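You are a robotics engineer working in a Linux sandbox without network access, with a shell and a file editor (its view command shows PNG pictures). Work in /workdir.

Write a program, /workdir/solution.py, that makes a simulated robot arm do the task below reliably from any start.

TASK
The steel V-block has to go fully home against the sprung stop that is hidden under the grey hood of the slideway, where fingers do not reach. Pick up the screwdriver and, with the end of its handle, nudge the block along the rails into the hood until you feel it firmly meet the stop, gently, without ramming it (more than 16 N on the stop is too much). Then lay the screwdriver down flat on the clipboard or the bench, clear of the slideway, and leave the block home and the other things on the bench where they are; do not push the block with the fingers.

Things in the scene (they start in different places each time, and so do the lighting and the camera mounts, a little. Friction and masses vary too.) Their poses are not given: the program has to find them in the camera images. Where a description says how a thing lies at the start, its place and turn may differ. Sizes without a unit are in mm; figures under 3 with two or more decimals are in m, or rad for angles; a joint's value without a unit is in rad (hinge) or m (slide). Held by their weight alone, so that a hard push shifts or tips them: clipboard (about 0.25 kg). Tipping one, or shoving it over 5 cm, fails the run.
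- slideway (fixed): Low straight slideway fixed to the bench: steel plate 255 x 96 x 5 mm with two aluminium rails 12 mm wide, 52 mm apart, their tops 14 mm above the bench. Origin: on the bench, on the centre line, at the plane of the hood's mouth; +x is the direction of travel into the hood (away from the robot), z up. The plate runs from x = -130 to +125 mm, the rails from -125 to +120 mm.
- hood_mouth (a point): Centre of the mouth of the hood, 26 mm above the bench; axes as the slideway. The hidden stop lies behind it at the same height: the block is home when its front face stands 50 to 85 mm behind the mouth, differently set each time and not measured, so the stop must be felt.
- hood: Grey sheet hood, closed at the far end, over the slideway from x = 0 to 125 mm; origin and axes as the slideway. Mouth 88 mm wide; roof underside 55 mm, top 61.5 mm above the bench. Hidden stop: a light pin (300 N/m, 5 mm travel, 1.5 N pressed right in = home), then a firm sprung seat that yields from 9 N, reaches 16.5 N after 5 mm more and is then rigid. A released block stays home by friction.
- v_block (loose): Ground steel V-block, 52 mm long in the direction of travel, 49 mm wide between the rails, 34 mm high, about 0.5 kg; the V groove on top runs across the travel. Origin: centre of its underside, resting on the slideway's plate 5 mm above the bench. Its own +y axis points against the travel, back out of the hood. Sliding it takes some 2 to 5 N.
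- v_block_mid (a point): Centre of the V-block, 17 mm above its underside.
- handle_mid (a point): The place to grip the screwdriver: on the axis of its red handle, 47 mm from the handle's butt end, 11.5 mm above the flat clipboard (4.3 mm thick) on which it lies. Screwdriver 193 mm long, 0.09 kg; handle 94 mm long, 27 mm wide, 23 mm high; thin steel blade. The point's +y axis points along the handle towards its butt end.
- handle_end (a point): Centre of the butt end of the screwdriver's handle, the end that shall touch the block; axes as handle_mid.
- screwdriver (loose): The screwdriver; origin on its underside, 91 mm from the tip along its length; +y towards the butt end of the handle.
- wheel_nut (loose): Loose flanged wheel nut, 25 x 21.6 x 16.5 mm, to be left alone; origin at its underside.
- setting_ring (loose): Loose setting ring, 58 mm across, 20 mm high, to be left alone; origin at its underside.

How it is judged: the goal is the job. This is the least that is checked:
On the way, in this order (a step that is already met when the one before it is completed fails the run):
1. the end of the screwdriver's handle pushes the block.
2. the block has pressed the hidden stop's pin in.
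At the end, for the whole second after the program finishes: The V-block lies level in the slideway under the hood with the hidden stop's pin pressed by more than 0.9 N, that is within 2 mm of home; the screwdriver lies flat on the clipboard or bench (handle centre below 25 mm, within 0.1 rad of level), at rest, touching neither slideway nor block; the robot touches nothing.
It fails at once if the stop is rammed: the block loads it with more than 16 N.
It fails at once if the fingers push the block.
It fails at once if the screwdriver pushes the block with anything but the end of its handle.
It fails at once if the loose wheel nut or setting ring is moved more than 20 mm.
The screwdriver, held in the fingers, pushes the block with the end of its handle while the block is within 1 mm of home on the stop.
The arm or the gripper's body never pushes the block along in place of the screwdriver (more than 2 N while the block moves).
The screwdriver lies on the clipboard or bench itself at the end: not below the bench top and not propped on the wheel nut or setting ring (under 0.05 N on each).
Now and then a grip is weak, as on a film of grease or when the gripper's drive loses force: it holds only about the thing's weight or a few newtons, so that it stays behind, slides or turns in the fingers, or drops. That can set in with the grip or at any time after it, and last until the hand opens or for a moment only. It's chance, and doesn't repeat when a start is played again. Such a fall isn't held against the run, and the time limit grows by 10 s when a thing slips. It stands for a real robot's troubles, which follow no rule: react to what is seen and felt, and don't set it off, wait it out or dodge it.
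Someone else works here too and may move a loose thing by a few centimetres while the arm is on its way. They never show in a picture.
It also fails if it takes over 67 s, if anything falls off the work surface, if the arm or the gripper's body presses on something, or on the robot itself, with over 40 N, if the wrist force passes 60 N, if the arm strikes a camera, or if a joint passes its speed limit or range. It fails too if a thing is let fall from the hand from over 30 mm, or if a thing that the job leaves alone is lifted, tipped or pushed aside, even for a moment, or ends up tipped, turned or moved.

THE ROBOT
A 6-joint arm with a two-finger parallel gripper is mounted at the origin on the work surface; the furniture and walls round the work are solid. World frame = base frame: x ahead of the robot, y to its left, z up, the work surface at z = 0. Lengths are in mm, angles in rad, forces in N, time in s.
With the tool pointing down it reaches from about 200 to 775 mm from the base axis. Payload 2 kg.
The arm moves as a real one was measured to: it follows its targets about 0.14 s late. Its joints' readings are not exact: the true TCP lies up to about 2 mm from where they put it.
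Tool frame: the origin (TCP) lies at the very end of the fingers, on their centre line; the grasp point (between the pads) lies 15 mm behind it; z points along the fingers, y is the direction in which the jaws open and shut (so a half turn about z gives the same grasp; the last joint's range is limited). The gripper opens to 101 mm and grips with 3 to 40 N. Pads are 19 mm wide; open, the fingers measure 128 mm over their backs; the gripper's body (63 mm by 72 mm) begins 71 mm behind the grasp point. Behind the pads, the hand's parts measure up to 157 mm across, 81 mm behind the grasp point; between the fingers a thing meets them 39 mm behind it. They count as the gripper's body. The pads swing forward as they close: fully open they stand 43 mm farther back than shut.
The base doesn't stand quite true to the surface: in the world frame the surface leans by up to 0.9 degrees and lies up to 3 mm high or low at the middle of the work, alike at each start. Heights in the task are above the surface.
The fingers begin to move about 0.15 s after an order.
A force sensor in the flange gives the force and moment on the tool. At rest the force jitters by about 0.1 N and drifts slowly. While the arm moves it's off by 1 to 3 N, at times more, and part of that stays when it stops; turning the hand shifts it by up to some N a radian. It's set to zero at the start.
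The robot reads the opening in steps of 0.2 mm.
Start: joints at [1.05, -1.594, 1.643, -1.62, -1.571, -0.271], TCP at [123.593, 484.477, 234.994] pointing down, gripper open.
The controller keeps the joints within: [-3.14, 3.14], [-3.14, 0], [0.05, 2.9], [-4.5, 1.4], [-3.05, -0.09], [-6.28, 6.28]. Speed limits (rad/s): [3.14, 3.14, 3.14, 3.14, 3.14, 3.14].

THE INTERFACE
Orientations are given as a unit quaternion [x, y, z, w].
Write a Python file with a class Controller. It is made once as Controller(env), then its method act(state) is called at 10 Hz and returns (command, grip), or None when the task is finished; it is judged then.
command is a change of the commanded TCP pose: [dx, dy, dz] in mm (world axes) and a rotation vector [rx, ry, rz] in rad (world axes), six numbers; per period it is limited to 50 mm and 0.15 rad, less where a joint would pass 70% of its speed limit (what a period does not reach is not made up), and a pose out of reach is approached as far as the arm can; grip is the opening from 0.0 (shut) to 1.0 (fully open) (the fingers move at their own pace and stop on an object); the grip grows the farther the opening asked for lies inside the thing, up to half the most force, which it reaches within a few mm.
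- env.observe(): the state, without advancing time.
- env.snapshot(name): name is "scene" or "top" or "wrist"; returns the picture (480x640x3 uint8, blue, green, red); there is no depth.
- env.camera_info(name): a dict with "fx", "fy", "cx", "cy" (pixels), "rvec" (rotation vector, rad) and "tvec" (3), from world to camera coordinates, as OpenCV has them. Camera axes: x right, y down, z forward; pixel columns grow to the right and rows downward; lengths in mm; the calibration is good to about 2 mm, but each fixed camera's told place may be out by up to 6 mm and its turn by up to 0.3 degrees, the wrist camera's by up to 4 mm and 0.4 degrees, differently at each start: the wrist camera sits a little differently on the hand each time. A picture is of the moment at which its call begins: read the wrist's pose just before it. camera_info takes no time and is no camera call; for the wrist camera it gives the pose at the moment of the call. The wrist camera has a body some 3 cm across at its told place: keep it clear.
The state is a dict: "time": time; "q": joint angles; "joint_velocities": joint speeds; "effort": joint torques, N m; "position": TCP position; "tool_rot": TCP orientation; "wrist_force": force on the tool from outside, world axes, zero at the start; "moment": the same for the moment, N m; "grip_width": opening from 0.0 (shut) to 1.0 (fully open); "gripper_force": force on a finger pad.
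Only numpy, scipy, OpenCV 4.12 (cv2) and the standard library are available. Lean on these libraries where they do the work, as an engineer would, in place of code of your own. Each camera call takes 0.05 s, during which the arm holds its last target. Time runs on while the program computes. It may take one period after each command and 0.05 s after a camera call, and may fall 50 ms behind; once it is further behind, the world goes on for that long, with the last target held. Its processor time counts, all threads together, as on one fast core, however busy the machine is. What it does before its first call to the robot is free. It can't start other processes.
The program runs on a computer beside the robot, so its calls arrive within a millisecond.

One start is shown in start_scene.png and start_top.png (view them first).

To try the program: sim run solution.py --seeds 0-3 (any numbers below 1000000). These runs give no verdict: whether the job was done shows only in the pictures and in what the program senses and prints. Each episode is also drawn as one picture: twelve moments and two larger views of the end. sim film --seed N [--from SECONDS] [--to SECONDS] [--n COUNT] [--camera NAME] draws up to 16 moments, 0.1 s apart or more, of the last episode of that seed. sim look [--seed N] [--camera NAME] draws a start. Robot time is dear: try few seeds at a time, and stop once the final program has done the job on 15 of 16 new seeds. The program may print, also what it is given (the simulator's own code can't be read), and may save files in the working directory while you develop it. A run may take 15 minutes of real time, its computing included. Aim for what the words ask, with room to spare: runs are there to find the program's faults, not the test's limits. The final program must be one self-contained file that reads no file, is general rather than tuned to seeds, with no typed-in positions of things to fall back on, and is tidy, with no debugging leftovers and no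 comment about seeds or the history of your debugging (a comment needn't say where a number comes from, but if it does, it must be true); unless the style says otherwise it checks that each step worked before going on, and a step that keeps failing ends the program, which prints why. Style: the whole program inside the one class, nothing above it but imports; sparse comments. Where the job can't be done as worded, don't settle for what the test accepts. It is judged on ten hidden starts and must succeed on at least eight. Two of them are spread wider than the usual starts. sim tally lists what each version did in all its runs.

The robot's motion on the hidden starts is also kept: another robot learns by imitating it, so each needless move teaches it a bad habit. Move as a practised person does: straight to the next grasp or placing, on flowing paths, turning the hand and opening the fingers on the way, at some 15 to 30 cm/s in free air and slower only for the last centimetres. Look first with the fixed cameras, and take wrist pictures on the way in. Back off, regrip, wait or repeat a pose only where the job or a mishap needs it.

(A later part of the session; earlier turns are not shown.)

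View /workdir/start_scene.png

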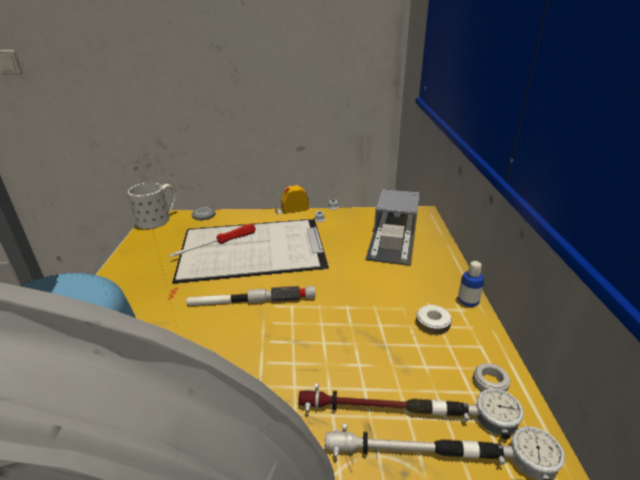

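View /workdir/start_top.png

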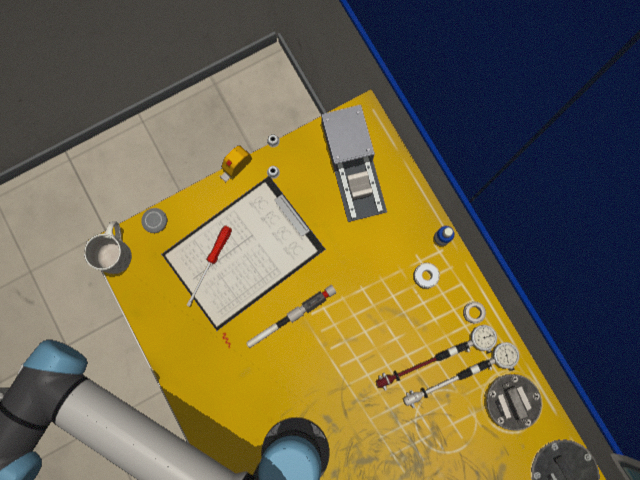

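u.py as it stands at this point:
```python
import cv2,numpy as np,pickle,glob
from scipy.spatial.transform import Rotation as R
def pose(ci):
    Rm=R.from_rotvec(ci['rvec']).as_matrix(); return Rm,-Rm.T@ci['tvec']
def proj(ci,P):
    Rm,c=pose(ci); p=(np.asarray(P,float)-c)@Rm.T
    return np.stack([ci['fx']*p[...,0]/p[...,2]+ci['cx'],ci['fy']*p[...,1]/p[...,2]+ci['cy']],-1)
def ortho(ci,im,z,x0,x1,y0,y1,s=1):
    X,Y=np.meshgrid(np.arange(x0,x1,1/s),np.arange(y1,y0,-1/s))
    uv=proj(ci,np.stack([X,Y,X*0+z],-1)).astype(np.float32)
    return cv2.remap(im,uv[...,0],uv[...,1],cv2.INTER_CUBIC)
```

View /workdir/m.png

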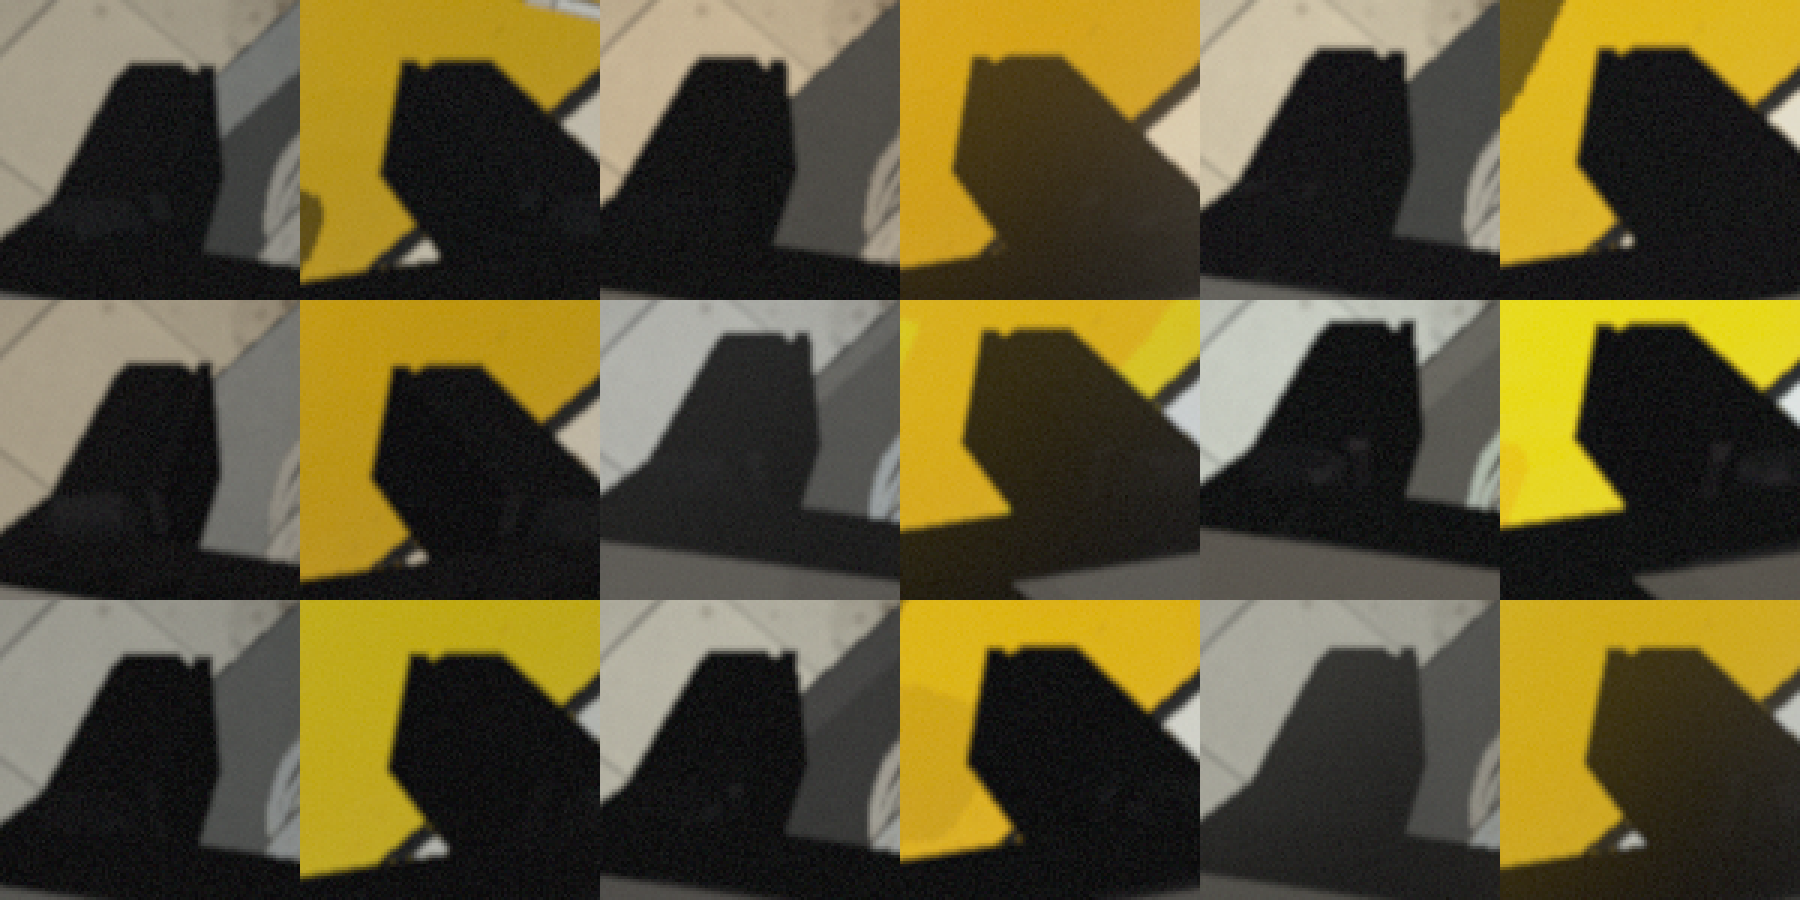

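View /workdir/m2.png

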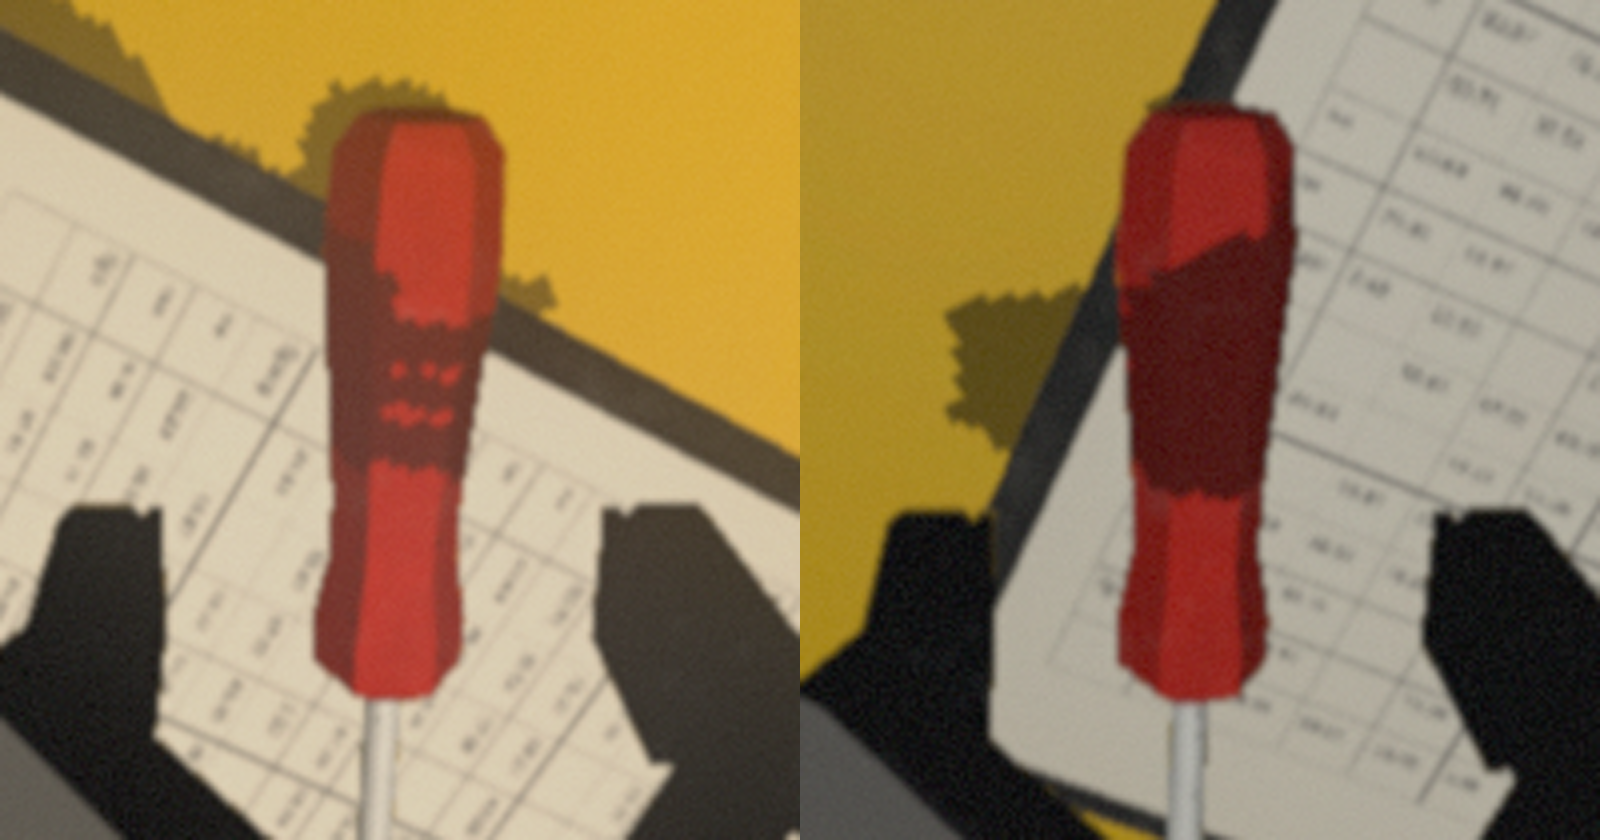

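```bash
cd /workdir; cat > solution.py <<'E'
from types import SimpleNamespace

import cv2
import numpy as np
from scipy.ndimage import gaussian_filter1d, map_coordinates
from scipy.optimize import least_squares
from scipy.spatial.transform import Rotation


class Controller:
    """Pushes the V-block home with the butt of the screwdriver's handle.

    Works in a frame level with the bench, in mm. The hand points down, so its pose is
    (x, y, z, yaw). The butt is held on the wrist camera's side, along the hand's +x.
    """

    # The base's lean to the bench, measured by touch: bench height at the world origin, slopes.
    BENCH_HEIGHT, BENCH_SLOPE = 2.81, (-0.0052, 0.0116)
    # Tips of the fully open fingers in the wrist picture: inner corner, outline about that corner.
    FINGERTIPS = (((251.0, 286.0), ((0, 0), (-29, 0), (-54, 46), (-3, 61), (2, 36))),
                  ((490.0, 286.0), ((0, 0), (30, 0), (65, 33), (4, 53), (-7, 38))))
    FINGERTIP_DEPTH = 146.0

    HANDLE_LENGTH, HANDLE_AXIS = 94.0, 11.5
    CLIPBOARD_TOP, PLATE_TOP, RAIL_TOP, BLOCK_TOP = 4.3, 5.0, 14.0, 39.0
    BLOCK_LENGTH = 52.0
    HOME_NEAREST, HOME_FARTHEST = -2.0, 33.0  # of the block's rear face, from the hood's mouth

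    STICK_OUT = 62.0  # butt ahead of the fingers: keeps them clear of the hood at the deepest stop
    PUSH_HEIGHT, CARRY_HEIGHT, HOVER_HEIGHT = 27.0, 50.0, 75.0
    OPEN = 0.48
    SPEED, TURN_RATE = 260.0, 1.3
    PUSH_SPEED, FEEL_SPEED = 50.0, 8.0
    SLIP = 3.0
    PERIOD = 0.1
    ATTEMPTS = 5

    class Mishap(Exception):
        """A step went wrong; the screwdriver has to be gripped afresh."""

    class GiveUp(Exception):
        """The job cannot go on."""

    def __init__(self, env):
        self.env = env
        sx, sy = self.BENCH_SLOPE
        self.level = Rotation.from_rotvec([sy, -sx, 0.0])
        self.origin = np.array([0.0, 0.0, self.BENCH_HEIGHT])
        self.mount_error = np.zeros(3)
        self.strokes = []
        self.grip = 1.0
        self.held = None
        self.home = False
        self.steps = self.job()

    def act(self, state):
        self.sense(state)
        try:
            return next(self.steps, None)
        except self.GiveUp as reason:
            print(f"Giving up: {reason}")
            return None

    # ---- the job

    def job(self):
        self.turned = self.level.inv() * Rotation.from_quat(self.state["tool_rot"])
        self.target = self.pose.copy()
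        self.survey()
        for _ in range(self.ATTEMPTS):
            try:
                yield from self.pick_up()
                if not self.home:
                    yield from self.bring_to_block()
                    yield from self.push_home()
                yield from self.lay_down()
            except self.Mishap as mishap:
                print(f"{self.state['time']:.1f} s: {mishap}")
                yield from self.recover()
            if self.home and self.lies_on_clipboard():
                return
        raise self.GiveUp("the screwdriver could not be " + ("laid down" if self.home else "used"))

    def survey(self):
        self.calibrate_wrist(self.shoot("wrist"))
        top = self.shoot("top")
        self.tool = self.find_handle(top, self.CLIPBOARD_TOP + self.HANDLE_AXIS)
        if self.tool is None:
            raise self.GiveUp("no screwdriver in sight")
        self.clipboard = self.find_clipboard(top)
        self.slide = self.find_slideway(top)
        self.block = self.find_block(top)
        if self.block is None:
            raise self.GiveUp("no block in sight on the slideway")

    def pick_up(self):
        self.grip = self.OPEN
        hover = self.grasp_pose()
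        hover[2] = min(self.HOVER_HEIGHT, self.target[2])
        self.go_to(hover)
        if self.time_left() > 1.2:
            yield from self.run(until=0.9)
            self.track_tool()
        yield from self.run(until=0.3)
        if not self.track_tool():
            raise self.Mishap("lost sight of the screwdriver")
        yield from self.run(until=0.3)
        self.go_to(self.grasp_pose(), speed=110)
        yield from self.run(until=0.6)
        if self.track_tool() > 9:
            raise self.Mishap("the screwdriver has moved")
        yield from self.run()
        yield from self.close_fingers()

    def track_tool(self):
        """Steers the hand after the handle; returns how far it was off, or 0 if it is unseen."""
        seen = self.find_handle(self.shoot("wrist"), self.support() + self.HANDLE_AXIS, self.tool)
        if seen is None:
            return 0.0
        self.tool = seen
        shift = self.grasp_pose() - self.goal()
        shift[2] = 0.0
        self.stroke(shift, speed=150)
        return max(np.linalg.norm(shift), 0.1)

    def grasp_pose(self):
        xy = self.tool.butt - self.STICK_OUT * self.heading(self.tool.yaw)
        support = self.support()
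        z = self.RAIL_TOP - 1.0 if support == self.PLATE_TOP else support + 1.5
        return np.array([*xy, z, self.slide[2] + self.wrap(self.tool.yaw - self.slide[2])])

    def support(self):
        """Height of what the handle lies on."""
        xy = self.tool.butt - self.STICK_OUT * self.heading(self.tool.yaw)
        if self.over_slideway(xy):
            return self.PLATE_TOP
        return self.CLIPBOARD_TOP if np.linalg.norm(self.clipboard - xy, axis=1).min() < 130 else 0.0

    def close_fingers(self):
        self.grip = 0.0
        rest, width = self.force[2], self.width
        for _ in range(12):
            yield self.step((0, 0, 1.0 if self.force[2] - rest > 6 else 0.0, 0))
            if self.width < 40 and abs(self.width - width) < 0.5:
                break
            width = self.width
        if not 14 < self.width < 32:
            raise self.Mishap("the fingers missed the handle")
        rise = self.support() + self.HANDLE_AXIS - self.pose[2]
        self.held = SimpleNamespace(rise=rise, neck=None, butt=None, slipped=False)
        self.check_hold(self.shoot("wrist"))

    def check_hold(self, shot):
        """The first look after gripping notes where the handle sits; later ones compare."""
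        held, pose = self.held, shot.pose
        expected = SimpleNamespace(yaw=pose[3], butt=pose[:2] + self.STICK_OUT * self.heading(pose[3]))
        seen = self.find_handle(shot, pose[2] + held.rise, expected, radius=70, either_way=False)
        if seen is None:
            held.slipped = True
            raise self.Mishap("the handle is not where it should be in the hand")
        neck, butt = (self.local(p, pose[[0, 1, 3]]) for p in (seen.neck, seen.butt))
        if held.neck is None:
            held.neck, held.butt = neck, butt
            if not self.home and abs(butt[0] - self.STICK_OUT) > 8:
                raise self.Mishap("the handle is gripped at the wrong place")
        elif max(abs(neck[0] - held.neck[0]), abs(butt[0] - held.butt[0])) > self.SLIP:
            held.slipped = True
            if not self.home:
                raise self.Mishap("the handle slipped in the fingers")

    def lane_pose(self, x):
        """Hand pose that puts the butt on the slideway's centre line, x from the mouth."""
        xy = self.world(np.array([x, 0.0]) - self.held.butt, self.slide)
        return np.array([*xy, self.PUSH_HEIGHT - self.held.rise, self.slide[2]])

    def butt_at(self, pose):
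        """The held butt in the slideway's frame."""
        butt = (self.STICK_OUT, 0.0) if self.held.butt is None else self.held.butt
        return self.local(self.world(butt, pose[[0, 1, 3]]), self.slide)

    def in_lane(self):
        x, y = self.butt_at(self.target)
        return -130 < x < 50 and abs(y) < 26 and abs(self.target[3] - self.slide[2]) < 0.35

    def bring_to_block(self):
        if self.in_lane():
            self.go_to(self.lane_pose(self.butt_at(self.target)[0] - 4), speed=40)
            yield from self.run()
            return
        self.carry(self.lane_pose(min(self.block, 0) - 18))
        yield from self.run(until=self.time_left() - 0.6)
        self.check_hold(self.shoot("wrist"))
        yield from self.run(until=0.6)
        self.track_slideway()
        yield from self.run(until=0.2)
        if not self.track_slideway():
            yield from self.run()
            if not self.track_slideway():
                raise self.Mishap("the slideway is not where it was seen")
        yield from self.run(until=0.3)
        self.go_to(self.lane_pose(min(self.block, 0) - 18), speed=110)
        yield from self.run(until=0.2)

    def track_slideway(self):
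        shot = self.shoot("wrist")
        self.check_hold(shot)
        slide = self.fit_slideway(shot, self.slide)
        if slide is None:
            return False
        self.slide = slide
        block = self.find_block(shot)
        if block is not None:
            self.block = block
        shift = self.lane_pose(min(self.block, 0) - 18) - self.goal()
        shift[2] = 0.0
        self.stroke(shift, speed=150)
        return True

    def push_home(self):
        ahead = np.array([*self.heading(self.slide[2]), 0.0, 0.0])
        loads, free, speed, looked = [], None, 0.0, self.butt_at(self.target)[0]
        while True:
            x = self.butt_at(self.target)[0]
            if x - looked > (9 if speed > 2 * self.FEEL_SPEED else 2.5):
                self.check_hold(self.shoot("wrist"))
                looked = x
            load = -self.force @ ahead[:3]
            reached = self.butt_at(self.pose)[0]
            loads.append(load)
            if free is None or reached < self.block - 4:
                free = np.median(loads[-3:])
            if reached > self.block:
                self.block = reached
            if reached > self.HOME_NEAREST - 5:
                if load - free > 7.5 and load - np.median(loads[-8:]) > 5.0:
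                    break
            if load - free > 16 or x > min(self.HOME_FARTHEST + 6, self.held.butt[0] - 18):
                raise self.Mishap("the block jams" if load - free > 16 else "felt no stop")
            room = max(self.HOME_NEAREST - 7 - x, 0.0)
            speed = min(speed + 20, self.PUSH_SPEED, self.FEEL_SPEED + 3.0 * room)
            yield self.step(ahead * speed * self.PERIOD)
        yield from self.confirm_home(ahead)

    def confirm_home(self, ahead):
        """Eases off the stop, so that its spring does not kick the block back."""
        yield self.step()
        pressed = -self.force @ ahead[:3]
        for back in (0.5, 1.0, 1.5, 2.0, 3.0):
            yield self.step(-back * ahead)
        if pressed + self.force @ ahead[:3] < 7:
            raise self.Mishap("the stop did not feel firm")
        self.home = True

    def lay_down(self):
        held = self.held
        yaw = self.target[3]
        spot = np.array([*(self.clipboard.mean(axis=0) + 35 * self.heading(yaw)),
                         self.CLIPBOARD_TOP + self.HANDLE_AXIS - held.rise, yaw])
        if self.on_paper(self.target[:2]) and self.target[2] < self.CARRY_HEIGHT - 5:
            spot[:2] = self.target[:2]
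        else:
            if self.in_lane():
                back = max(self.butt_at(self.target)[0] - min(self.block, 0) + 25, 0.0)
                rise = max(self.PUSH_HEIGHT - held.rise - self.target[2], 0.0)
                self.stroke([*(-back * self.heading(self.slide[2])), rise, 0.0], speed=150)
                yield from self.run(until=0.2)
            self.carry(spot)
            yield from self.run(until=0.3)
        if not held.slipped:
            self.check_hold(self.shoot("wrist"))
        rest = self.force[2]
        self.go_to(spot + (0, 0, min(10, self.goal()[2] - spot[2]) if held.slipped else 0.5, 0), speed=110)
        yield from self.run()
        while self.target[2] > spot[2] + 0.6 and self.force[2] - rest < 6:
            yield self.step((0, 0, -0.9, 0))
        self.tool = SimpleNamespace(yaw=yaw, butt=spot[:2] + self.STICK_OUT * self.heading(yaw))
        yield from self.let_go()

    def let_go(self):
        """Opens, rises and looks where the screwdriver lies."""
        self.held = None
        self.grip = self.OPEN
        for _ in range(8):
            yield self.step()
            if self.width > 32:
                break
        self.stroke([0, 0, max(self.HOVER_HEIGHT - self.target[2], 0), 0], speed=170)
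        yield from self.run()
        height = self.CLIPBOARD_TOP + self.HANDLE_AXIS
        seen = self.find_handle(self.shoot("wrist"), height, self.tool, radius=220)
        if seen is None:
            self.stroke([*(-0.35 * self.target[:2]), 200 - self.target[2], 0])
            yield from self.run()
            seen = (self.find_handle(self.shoot("wrist"), height, self.tool, radius=350)
                    or self.find_handle(self.shoot("top"), height)
                    or self.find_handle(self.shoot("scene"), height))
        if seen is None:
            raise self.GiveUp("the screwdriver is lost")
        self.tool = seen

    def recover(self):
        """Lays the screwdriver down if it is still in the hand; either way, finds it again."""
        while True:
            yield from self.brake()
            try:
                if self.held is not None:
                    self.held.slipped = True
                    yield from self.lay_down()
                else:
                    yield from self.let_go()
                return
            except self.Mishap as mishap:
                print(f"{self.state['time']:.1f} s: {mishap}")

    def lies_on_clipboard(self):
        return abs(self.tool.length - self.HANDLE_LENGTH) < 6 and self.on_paper(self.tool.neck)

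    def on_paper(self, xy):
        return np.linalg.norm(self.clipboard - xy, axis=1).min() < 45

    def over_slideway(self, xy):
        x, y = self.local(xy, self.slide)
        return -135 < x < 125 and abs(y) < 70

    # ---- motion: smooth strokes that overlap and add up

    def sense(self, state):
        self.state = state
        inverse = self.level.inv()
        x_axis = (inverse * Rotation.from_quat(state["tool_rot"])).apply([1, 0, 0])
        self.pose = np.array([*inverse.apply(state["position"] - self.origin), np.arctan2(x_axis[1], x_axis[0])])
        self.force = inverse.apply(state["wrist_force"])
        self.width = 101.0 * state["grip_width"]

    def stroke(self, delta, speed=SPEED, delay=0.0):
        delta = np.asarray(delta, float)
        cruise = max(np.linalg.norm(delta[:3]) / speed, abs(delta[3]) / self.TURN_RATE)
        ramp = min(0.25 + 0.3 * cruise, 0.5)
        count = int(np.ceil(max(cruise + ramp, 2 * ramp if cruise > 0.02 else ramp) / self.PERIOD))
        t = (np.arange(count) + 0.5) * self.PERIOD
        shape = np.sin(np.pi / 2 * np.minimum(np.minimum(t, t[::-1]) / ramp, 1.0)) ** 2
        for i, share in enumerate(shape / shape.sum(), round(delay / self.PERIOD)):
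            self.strokes += [np.zeros(4) for _ in range(i + 1 - len(self.strokes))]
            self.strokes[i] += share * delta

    def goal(self):
        return self.target + sum(self.strokes)

    def time_left(self):
        return len(self.strokes) * self.PERIOD

    def go_to(self, pose, speed=SPEED):
        self.stroke(pose - self.goal(), speed)

    def carry(self, pose):
        """Lifts and travels to above the pose; higher when the blade swings far round."""
        delta = pose - self.goal()
        height = self.CARRY_HEIGHT + 12 * abs(delta[3])
        self.stroke([0, 0, height - self.goal()[2], 0], speed=140)
        self.stroke(delta * (1, 1, 0, 1), delay=0.3)

    def brake(self):
        pace = self.strokes[0] if self.strokes else np.zeros(4)
        self.strokes = [0.6 * pace, 0.25 * pace] if np.linalg.norm(pace[:2]) > 8 else []
        while self.strokes:
            yield self.step(watch=False)

    def run(self, until=0.0):
        while self.time_left() > until + 1e-6:
            yield self.step()

    def step(self, extra=(0, 0, 0, 0), watch=True):
        if watch and self.held is not None and self.width < 12:
            self.tool = SimpleNamespace(yaw=self.pose[3], butt=self.pose[:2] + self.STICK_OUT * self.heading(self.pose[3]))
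            self.held = None
            raise self.Mishap("the screwdriver left the hand")
        delta = (self.strokes.pop(0) if self.strokes else np.zeros(4)) + extra
        if abs(delta[3]) > 0.145:
            surplus = delta[3] - np.copysign(0.145, delta[3])
            delta[3] -= surplus
            self.stroke([0, 0, 0, surplus], delay=max(self.time_left() - 0.3, 0.0))
        self.target = self.target + delta
        turned = Rotation.from_euler("xz", [np.pi, self.target[3]])
        turn = (turned * self.turned.inv()).as_rotvec()
        self.turned = turned
        return np.concatenate([self.level.apply(delta[:3]), self.level.apply(turn)]), self.grip

    # ---- geometry; a frame is (x, y, yaw) on the bench

    @staticmethod
    def wrap(angle):
        return (angle + np.pi) % (2 * np.pi) - np.pi

    @staticmethod
    def heading(yaw):
        return np.array([np.cos(yaw), np.sin(yaw)])

    @staticmethod
    def world(xy, frame):
        c, s = np.cos(frame[2]), np.sin(frame[2])
        return np.asarray(xy) @ [[c, s], [-s, c]] + frame[:2]

    @staticmethod
    def local(xy, frame):
        c, s = np.cos(frame[2]), np.sin(frame[2])
        return (np.asarray(xy) - frame[:2]) @ [[c, -s], [s, c]]

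    # ---- vision

    def shoot(self, name):
        self.sense(self.env.observe())
        pose, info = self.pose, self.env.camera_info(name)
        image = self.env.snapshot(name)
        self.sense(self.env.observe())
        view = Rotation.from_rotvec(info["rvec"])
        shift = view.apply(self.origin) + info["tvec"] + (self.mount_error if name == "wrist" else 0.0)
        view = (view * self.level).as_matrix()
        lens = np.array([[info["fx"], 0, info["cx"]], [0, info["fy"], info["cy"]], [0, 0, 1]])
        return SimpleNamespace(image=image, lens=lens, matrix=lens @ np.c_[view, shift], eye=-view.T @ shift, pose=pose)

    def plan_view(self, shot, frame, z, low, high, pixel):
        """The picture on the plane at height z; columns along the frame's x from low to high."""
        (x, y), (c, s) = self.world(low, np.asarray(frame)), pixel * self.heading(frame[2])
        plane = np.array([[c, -s, x], [s, c, y], [0, 0, z], [0, 0, 1]])
        size = tuple(int(n) for n in np.subtract(high, low) / pixel + 1)
        return cv2.warpPerspective(shot.image, shot.matrix @ plane, size, flags=cv2.INTER_LINEAR | cv2.WARP_INVERSE_MAP)

    @staticmethod
    def yellowness(image):
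        """About 1 on the bench, lit or shaded, and 0 on grey or red things."""
        blue, green, red = cv2.split(image.astype(np.float32))
        return np.clip(((np.minimum(green, red) - blue) / (red + 12) - 0.18) / 0.25, 0, 1)

    def calibrate_wrist(self, shot):
        """Finds the camera's offset on the hand from where the open fingertips show."""
        shade = np.log(cv2.cvtColor(shot.image, cv2.COLOR_BGR2GRAY).astype(np.float32) + 10)
        found = []
        for corner, outline in self.FINGERTIPS:
            tip = cv2.fillPoly(np.zeros((80, 140), np.float32), [np.array(outline) + (70, 10)], 1.0)
            edge = (cv2.GaussianBlur(tip, (0, 0), 2.5) - cv2.GaussianBlur(tip, (0, 0), 0.8))[:40]
            u, v = np.round(corner).astype(int) - 20
            score = cv2.matchTemplate(shade[v - 10:v + 70, u - 70:u + 110], edge, cv2.TM_CCORR)
            found.append(np.add((u, v), cv2.minMaxLoc(score)[3]))
        nominal, found = (
            np.c_[p, [1, 1]] @ np.linalg.inv(shot.lens).T for p in ([c for c, _ in self.FINGERTIPS], found))
        nominal *= self.FINGERTIP_DEPTH
        found *= np.linalg.norm(nominal[1] - nominal[0]) / np.linalg.norm(found[1] - found[0])
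        error = (found - nominal).mean(axis=0)
        if np.linalg.norm(error) < 7:
            self.mount_error = error

    def find_handle(self, shot, z, expected=None, radius=130, either_way=True):
        """The red handle with its axis at height z: its ends, heading and visible length."""
        if expected is None:
            centre, radius, pixel = np.array([350.0, 0.0]), 550, 1.5
        else:
            centre, pixel = expected.butt - 47 * self.heading(expected.yaw), radius / 200
        low = centre - radius
        hsv = cv2.cvtColor(self.plan_view(shot, (0, 0, 0), z, low, centre + radius, pixel), cv2.COLOR_BGR2HSV)
        red = cv2.inRange(hsv, (0, 95, 25), (10, 255, 255)) | cv2.inRange(hsv, (168, 95, 25), (180, 255, 255))
        red = cv2.morphologyEx(red, cv2.MORPH_OPEN, np.ones((3, 3), np.uint8))
        _, labels, stats, _ = cv2.connectedComponentsWithStats(red)
        areas = stats[:, cv2.CC_STAT_AREA] * pixel ** 2
        for label in np.argsort(abs(areas - 2100))[:3]:
            if not 600 < areas[label] < 3500:
                continue
            points = np.argwhere(labels == label)[:, ::-1] * pixel + low
            middle = points.mean(axis=0)
            axis = np.linalg.eigh(np.cov(points.T))[1][:, 1]
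            along = (points - middle) @ axis
            first, last = np.percentile(along, [0.3, 99.7])
            length = last - first
            if not ((38 if expected else 75) < length < 115 and 15 < areas[label] / length < 32):
                continue
            whole = length > self.HANDLE_LENGTH - 8
            if either_way and whole or expected is None:
                forward = np.sum(abs(last - 24 - along) < 12) > np.sum(abs(first + 24 - along) < 12)
            else:
                forward = axis @ self.heading(expected.yaw) > 0
            neck, butt = middle + first * axis, middle + last * axis
            if not forward:
                neck, butt, axis = butt, neck, -axis
            if expected is not None and self.over_slideway(butt) and self.local(butt, self.slide)[0] > -25:
                butt = neck + self.HANDLE_LENGTH * axis
            return SimpleNamespace(butt=butt, neck=neck, yaw=np.arctan2(axis[1], axis[0]), length=length)
        return None

    def find_clipboard(self, shot):
        """Points of the clipboard that lie at least 80 mm inside its edge."""
        low, pixel = np.array([50.0, -500.0]), 4.0
        bench = self.yellowness(self.plan_view(shot, (0, 0, 0), 0, low, (900, 600), pixel)) > 0.5
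        bench = cv2.morphologyEx(bench.astype(np.uint8), cv2.MORPH_OPEN, np.ones((3, 3), np.uint8))
        hull = cv2.fillConvexPoly(np.zeros_like(bench), cv2.convexHull(cv2.findNonZero(bench)), 1)
        inner = cv2.distanceTransform(hull - bench, cv2.DIST_L2, 5) * pixel > 80
        count, labels, _, centres = cv2.connectedComponentsWithStats(inner.astype(np.uint8))
        if count < 2:
            raise self.GiveUp("no clipboard in sight")
        label = 1 + np.argmin(np.linalg.norm(centres[1:] * pixel + low - self.tool.neck, axis=1))
        return np.argwhere(labels == label)[:, ::-1] * pixel + low

    def find_slideway(self, shot):
        """Matches a plan of the plate and its rails against the picture, then fits the edges."""
        low, pixel = np.array([200.0, -500.0]), 4.0
        view = self.plan_view(shot, (0, 0, 0), 10, low, (950, 400), pixel)
        yellow = self.yellowness(view)
        bright = (1 - yellow) * cv2.cvtColor(view, cv2.COLOR_BGR2GRAY) / np.float32(160)
        grid = (np.indices((61, 61)).T - 30) * pixel
        best = (-np.inf, None)
        for yaw in np.radians(np.arange(-60, 61, 4)):
            x, y = np.moveaxis(self.local(grid, np.array([0, 0, yaw])), -1, 0)
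            x, y = x - 50, abs(y)
            plate = (x > -130) & (x < 40) & (y < 48)
            around = (x > -145) & (x < 0) & (y < 62) & ~plate
            rails = (x > -125) & (x < 0) & (y > 26) & (y < 38)
            floor = plate & ~rails & (x < 0) & ((y > 38) | (x < -95))
            score = sum(cv2.matchTemplate(layer, (on / on.sum() - off / off.sum()).astype(np.float32), cv2.TM_CCORR)
                        for layer, on, off in ((yellow, around, plate), (bright, rails, floor)))
            _, value, _, place = cv2.minMaxLoc(score)
            if value > best[0]:
                best = value, np.array([*(low + np.add(place, 30) * pixel + 50 * self.heading(yaw)), yaw])
        slide = self.fit_slideway(shot, best[1]) if best[0] > 0.8 else None
        if slide is None:
            raise self.GiveUp("no slideway in sight")
        return slide

    def fit_slideway(self, shot, guess):
        """Fits the slideway's frame to the two sides and the rear end of its plate."""
        xs, ys = np.linspace(-122, -22, 21), np.linspace(-42, 42, 21)
        edges = ((np.c_[xs, 0 * xs + 48], (0, 1)), (np.c_[xs, 0 * xs - 48], (0, -1)), (np.c_[0 * ys - 130, ys], (-1, 0)))
        yellow = self.yellowness(shot.image)
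        offsets = np.arange(-18, 18.1, 0.5)
        points, normals, bounds = [], [], []
        for edge, normal in edges:
            faces_camera = (self.local(shot.eye[:2], guess) - edge[0]) @ normal > 0
            probes = self.world(edge[:, None] + offsets[:, None] * normal, guess)
            z = np.full(probes.shape[:2], 0.0 if faces_camera else self.PLATE_TOP)
            u, v, w = np.moveaxis(np.dstack([probes, z, np.ones_like(z)]) @ shot.matrix.T, -1, 0)
            profile = map_coordinates(yellow, [v / w, u / w], order=1, mode="nearest")
            rise = gaussian_filter1d(profile, 3, order=1)
            good = np.flatnonzero(rise.max(axis=1) > 0.06)
            points += list(probes[good, rise[good].argmax(axis=1)])
            normals += [normal] * len(good)
            bounds += [edge[0] @ normal] * len(good)
        if len(points) < 20:
            return None
        points, normals = np.array(points), np.array(normals)
        fit = least_squares(lambda frame: (self.local(points, frame) * normals).sum(axis=1) - bounds,
                            guess, loss="cauchy", x_scale=(1, 1, 0.01), xtol=1e-5)
        agree = abs(fit.fun) < 2
        if agree[normals[:, 0] != 0].sum() < 6 or agree[normals[:, 1] != 0].sum() < 18:
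            return None
        return fit.x

    def find_block(self, shot):
        """The block's rear face along the slideway: where its bright top begins."""
        start = -140
        view = self.plan_view(shot, self.slide, self.BLOCK_TOP, (start, -20), (-4, 20), 1.0)
        shade = np.log(np.median(view[..., 1], axis=0) + 5.0)
        rise = gaussian_filter1d(shade, 2, order=1)
        rise[:14] = 0
        rear = np.argmax(rise)
        return float(start + rear) if rise[rear] > 0.07 else None
E
cat > off.py <<'E'
from u import *
import time
from solution import Controller
np.set_printoptions(precision=2,suppress=True,linewidth=170)
class Env:
    def __init__(s,d): s.d=d
    def observe(s): return s.d['st']
    def camera_info(s,n): return s.d[n][0]
    def snapshot(s,n): return s.d[n][1]
D=[pickle.load(open(f,'rb')) for f in sorted(glob.glob('d/p*'))]
o=[]
for d in D:
    c=Controller(Env(d)); c.sense(d['st']); t=time.process_time(); c.survey()
    print(round(time.process_time()-t,2),c.mount_error,c.tool.butt,round(np.degrees(c.tool.yaw)),round(c.tool.length),c.clipboard.mean(0),c.slide,c.block)
    im=c.plan_view(c.shoot('top'),(0,0,0),5,(200,-350),(800,350),1.)
    P=lambda p:tuple(np.round(np.array(p)-(200,-350)).astype(int))
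    cv2.circle(im,P(c.tool.butt),4,(255,0,0),-1); cv2.circle(im,P(c.clipboard.mean(0)),4,(255,0,0),-1)
    cv2.polylines(im,[np.array([P(c.world(p,c.slide)) for p in((-130,48),(0,48),(0,-48),(-130,-48))])],True,(0,255,0))
    cv2.line(im,P(c.world((c.block,20),c.slide)),P(c.world((c.block,-20),c.slide)),(0,0,255))
    o.append(im[::-1])
cv2.imwrite('m.png',cv2.resize(np.vstack([np.hstack(o[:5]),np.hstack(o[5:])]),None,fx=.65,fy=.65,interpolation=cv2.INTER_AREA))
d=D[0]; T=R.from_quat(d['st']['tool_rot']).as_matrix()
for y in (-50.45,50.45):
  p=d['st']['position']+T@[9.5,y,-43]; print(proj(d['wrist'][0],p), pose(d['wrist'][0])[0]@p+d['wrist'][0]['tvec'])
for f in sorted(glob.glob('d/q*')):
    log,pics=pickle.load(open(f,'rb')); g={p[0]:p for p in pics}
    e=Env({'st':g['start'][2],'wrist':g['start'][3:],'top':g['top'][3:]}); c=Controller(e); c.sense(e.d['st']); c.survey(); print(c.mount_error,c.tool,c.slide,c.block)
    for k in ('a120','a50','w0.40','s110','s70'):
        e.d.update(st=g[k][2],wrist=g[k][3:]); s=c.shoot('wrist'); t=time.process_time()
        if k[0]!='s': print(k,c.find_handle(s,15.8,c.tool),time.process_time()-t)
        else:
            f=c.fit_slideway(s,c.slide); c.slide=c.slide if f is None else f; print(k,f,c.find_block(s),time.process_time()-t)
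E
python3 off.py
```

View /workdir/m.png

```text
0.11 [ 0.19  1.83 -2.99] [517.96 225.68] -29 93 [453.41 133.14] [ 677.3  -136.42    0.42] -82.0
0.08 [-3.61  1.31 -2.4 ] [496.66 286.59] 66 93 [445.14 140.35] [ 580.75 -180.48    0.18] -75.0
0.08 [-0.78 -0.16 -4.15] [452.07  93.93] -136 92 [448.97 126.51] [ 556.84 -141.52    0.09] -73.0
0.08 [-0.17  2.52 -1.21] [501.56 271.4 ] 31 92 [455.12 134.4 ] [ 633.08 -150.02    0.11] -84.0
0.08 [-0.83 -1.87 -0.  ] [455.79 284.29] 53 95 [443.76 133.23] [ 511.16 -164.15    0.06] -63.0
0.08 [ 0.07 -3.4  -2.4 ] [528.74 246.7 ] 47 91 [448.64 131.56] [ 567.83 -146.59    0.35] -64.0
0.08 [ 0.26  0.48 -5.3 ] [515.82 184.48] 41 93 [450.15 129.67] [ 612.87 -100.74    0.21] -67.0
0.08 [-2.12  0.12 -3.58] [543.25 157.35] -21 92 [451.66 132.91] [ 581.26 -109.      0.17] -90.0
0.08 [ 0.72 -0.29 -3.58] [564.87 129.47] -8 92 [457.38 134.64] [ 668.86 -137.3     0.12] -83.0
0.08 [-2.25  1.02 -2.99] [538.47 192.26] 2 92 [448.58 130.67] [ 528.85 -156.64    0.31] -73.0
[245.47 284.1 ] [-31.85  19.31 147.03]
[486.22 283.81] [ 69.05  19.21 147.16]
[-3.61  1.31 -2.4 ] namespace(butt=array([496.8 , 286.53]), neck=array([458.92, 202.1 ]), yaw=np.float64(1.1491117949522642), length=np.float64(92.54040481784736)) [ 580.8  -180.64    0.18] -75.0
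a120 namespace(butt=array([502.76, 277.1 ]), neck=array([463.28, 192.13]), yaw=np.float64(1.1358093579195783), length=np.float64(93.69174106674738)) 0.008716591999999856
a50 namespace(butt=array([502.92, 277.27]), neck=array([463.  , 191.56]), yaw=np.float64(1.1348396699433885), length=np.float64(94.55572395975017)) 0.007247033000000069
w0.40 namespace(butt=array([502.74, 277.11]), neck=array([463.14, 191.7 ]), yaw=np.float64(1.136653536112785), length=np.float64(94.14886158523308)) 0.007345948000000213
s110 [ 585.99 -190.35    0.18] -75.0 0.008721192000000322
s70 [ 586.36 -190.16    0.18] -74.0 0.006117495999999889
[ 0.19  1.83 -2.99] namespace(butt=array([517.94, 225.64]), neck=array([436.82, 270.28]), yaw=np.float64(-0.5029659189289434), length=np.float64(92.5929034570411)) [ 677.43 -136.55    0.42] -82.0
a120 namespace(butt=array([511.93, 225.  ]), neck=array([429.06, 270.38]), yaw=np.float64(-0.5010016262165404), length=np.float64(94.48341725075309)) 0.00694397300000027
a50 namespace(butt=array([512.31, 224.74]), neck=array([428.31, 270.5 ]), yaw=np.float64(-0.49882268229492727), length=np.float64(95.64943774299978)) 0.006844666999999749
w0.40 namespace(butt=array([512.03, 224.79]), neck=array([428.57, 270.57]), yaw=np.float64(-0.5017997017532305), length=np.float64(95.19448149589175)) 0.007023740000000167
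s110 [ 674.6  -140.07    0.4 ] -82.0 0.008563056000000291
s70 [ 674.7  -139.15    0.41] -82.0 0.006691528999999807
```

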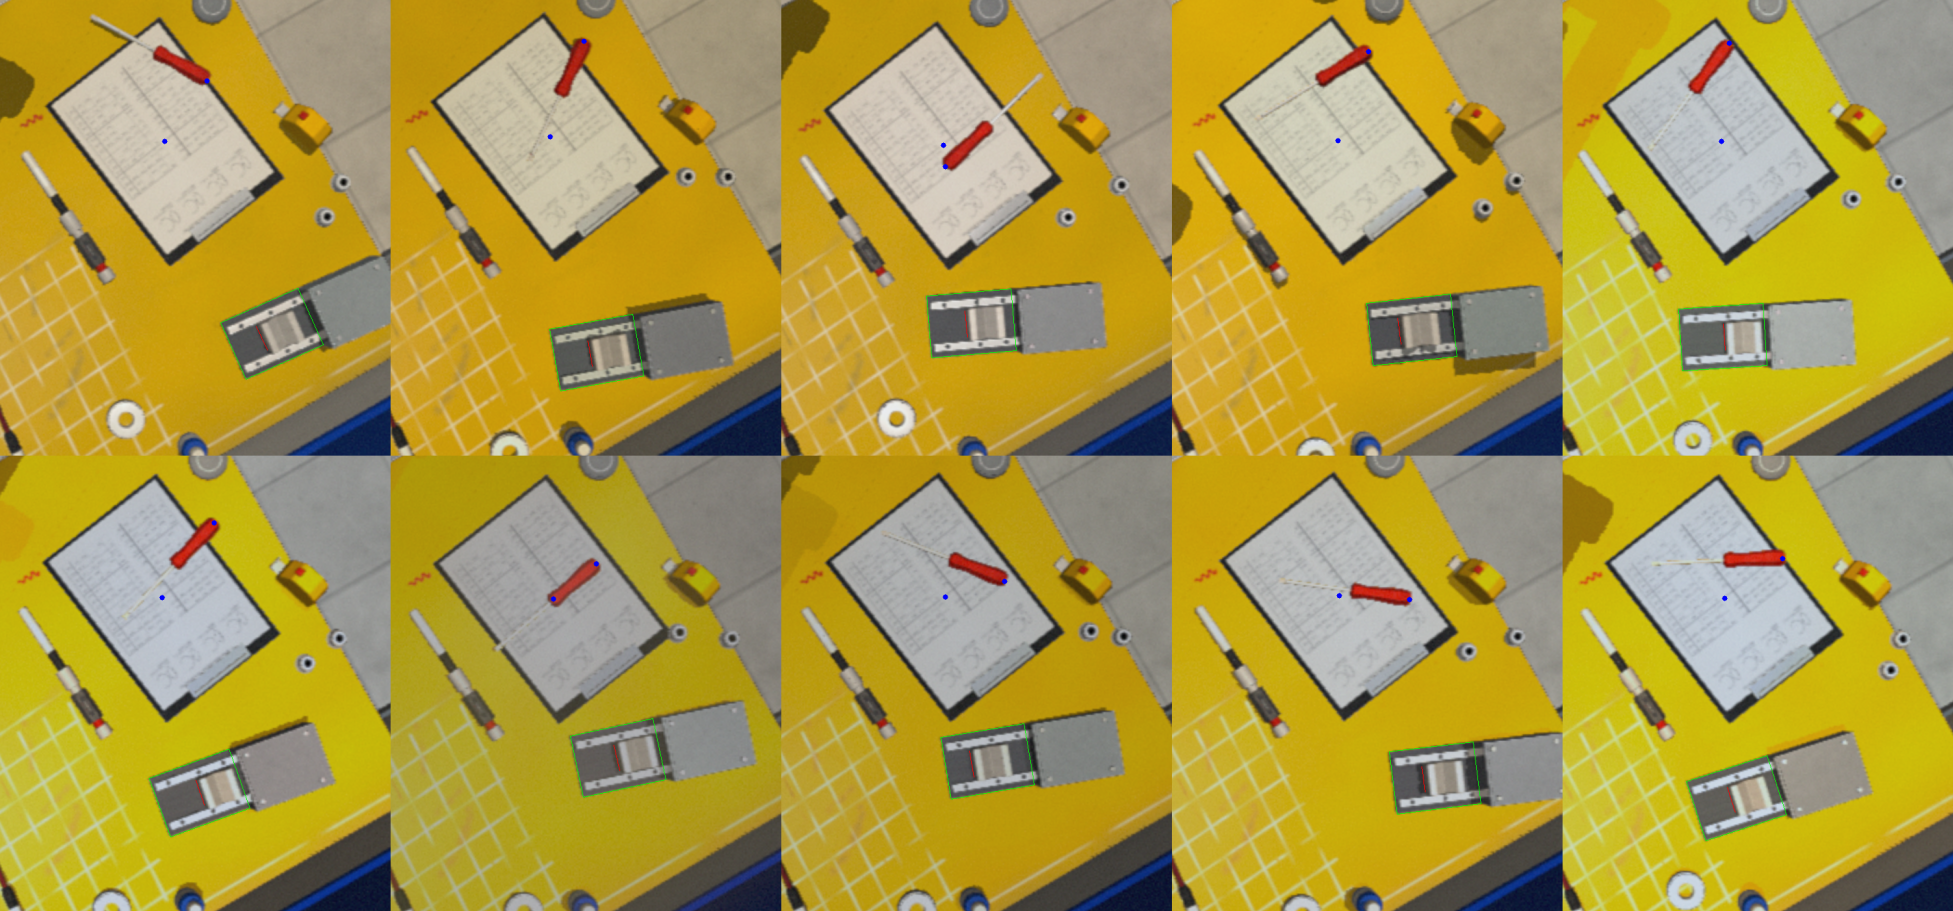

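```bash
cd /workdir; sed -i 's/((251.0, 286.0)/((244.5, 286.5)/; s/((490.0, 286.0)/((487.5, 286.5)/' solution.py
cat > devtail.py <<'E'

import pickle, time, os
Base=Controller
class Controller(Base):
    def __init__(s,env):
        super().__init__(env); s.log=[]; s.pics=[]; s.name=f'd/r{time.time():.3f}.pk'
    def where(s):
        g=s.steps; n=[]
        while g is not None: n.append(g.gi_code.co_name); g=g.gi_yieldfrom
        return '/'.join(n[1:])
    def shoot(s,n):
        r=super().shoot(n); s.pics.append((s.state['time'],n,r)); return r
    def check_hold(s,shot):
        first=s.held.neck is None
        super().check_hold(shot)
        if first: print('hold',round(s.state['time'],1),s.held.neck.round(1),s.held.butt.round(1),'w',round(s.width,1),'gf',round(s.state['gripper_force'],1))
    def confirm_home(s,a):
        print('stop at',round(s.state['time'],1),s.butt_at(s.pose).round(1),'slide',s.slide.round(2))
        yield from super().confirm_home(a)
    def hook(s,r): return r
    def act(s,st):
        r=super().act(st)
        if r is not None: r=s.hook(r)
        sl=getattr(s,'slide',np.zeros(3))
        s.log.append(dict(t=st['time'],w=s.where() if r is not None else 'end',pose=s.pose,tg=s.target,f=s.force,load=-s.force[:2]@s.heading(sl[2]),wd=s.width,gf=st['gripper_force'],m=st['moment'],bx=s.butt_at(s.pose) if s.held else None,blk=getattr(s,'block',0)))
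        if r is None:
            print('end home',s.home,getattr(s,'tool',None),s.name); pickle.dump((s.log,s.pics),open(s.name,'wb'))
        return r
E
cat > show.py <<'E'
from u import *
import sys
np.set_printoptions(precision=1,suppress=True,linewidth=200)
log,pics=pickle.load(open(sys.argv[1],'rb'))
a,b=(float(x) for x in sys.argv[2:4]) if len(sys.argv)>2 else (0,99)
for l in log:
  if a<=l['t']<=b: print(f"{l['t']:.2f}",l['w'][:26],l['pose'][:3],f"{l['pose'][3]:.2f} tz {l['tg'][2]:.1f}",l['f'],f"L{l['load']:.1f} w{l['wd']:.1f} g{l['gf']:.0f}",l['bx'])
P=[p for p in pics if a<=p[0]<=b and p[1]=='wrist']
P=[P[int(i)] for i in np.linspace(0,len(P)-1,min(len(P),16)).round()]
ims=[cv2.putText(p[2].image[:400,110:610].copy(),f'{p[0]:.1f}',(5,25),0,.8,(255,255,255),2) for p in P]
while len(ims)%4: ims.append(ims[0]*0)
cv2.imwrite('m.png',np.vstack([np.hstack(ims[i:i+4]) for i in range(0,len(ims),4)]))
E
cat solution.py devtail.py > dev.py; sim run dev.py --seeds 0-1
```

```text
seed 0: ran (53.39 s, 0.14 s of it while the program computed)
  peaks (forces smoothed over 0.04 s; joint_speed as a share of its limit): {'wrist_N': 6.93, 'joint_speed': 0.33}
  printed:
    hold 4.2 [-34.9  -0.3] [62.4  0.2] w 24.4 gf 17.8
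    9.9 s: the handle slipped in the fingers
    hold 17.0 [-33.7  -0.2] [62.3  0.2] w 24.4 gf 17.9
    19.3 s: the slideway is not where it was seen
    hold 26.2 [-33.6  -0.2] [62.4  0.2] w 24.4 gf 17.8
    28.5 s: the slideway is not where it was seen
    hold 35.4 [-33.7  -0.2] [62.3  0.2] w 24.4 gf 16.9
    37.7 s: the slideway is not where it was seen
    hold 44.6 [-33.6  -0.2] [62.3  0.2] w 24.4 gf 16.9
    46.9 s: the slideway is not where it was seen
    Giving up: the screwdriver could not be used
    end home False namespace(butt=array([542.50588952, 171.47094332]), neck=array([455.53872289, 134.32882965]), yaw=np.float64(0.40363281916361354), length=np.float64(94.56650929035534)) d/r1799219140.818.pk
seed 1: ran (21.26 s, 0.31 s of it while the program computed)
  peaks (forces smoothed over 0.04 s; joint_speed as a share of its limit): {'wrist_N': 15.05, 'joint_speed': 0.18}
  printed:
    hold 4.2 [-33.9  -0.1] [62.2 -0.1] w 24.4 gf 17.8
    stop at 14.7 [24.1 -0. ] slide [ 5.8567e+02 -1.8883e+02  1.8000e-01]
    end home True namespace(butt=array([540.83917444, 157.00057549]), neck=array([447.28608277, 140.680738  ]), yaw=np.float64(0.17270677997945924), length=np.float64(94.96587837341903)) d/r1799219140.811.pk
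seed 0 drawn, picture: /workdir/pics/film_14_0.png
seed 1 drawn, picture: /workdir/pics/film_14_1.png
2 run
```

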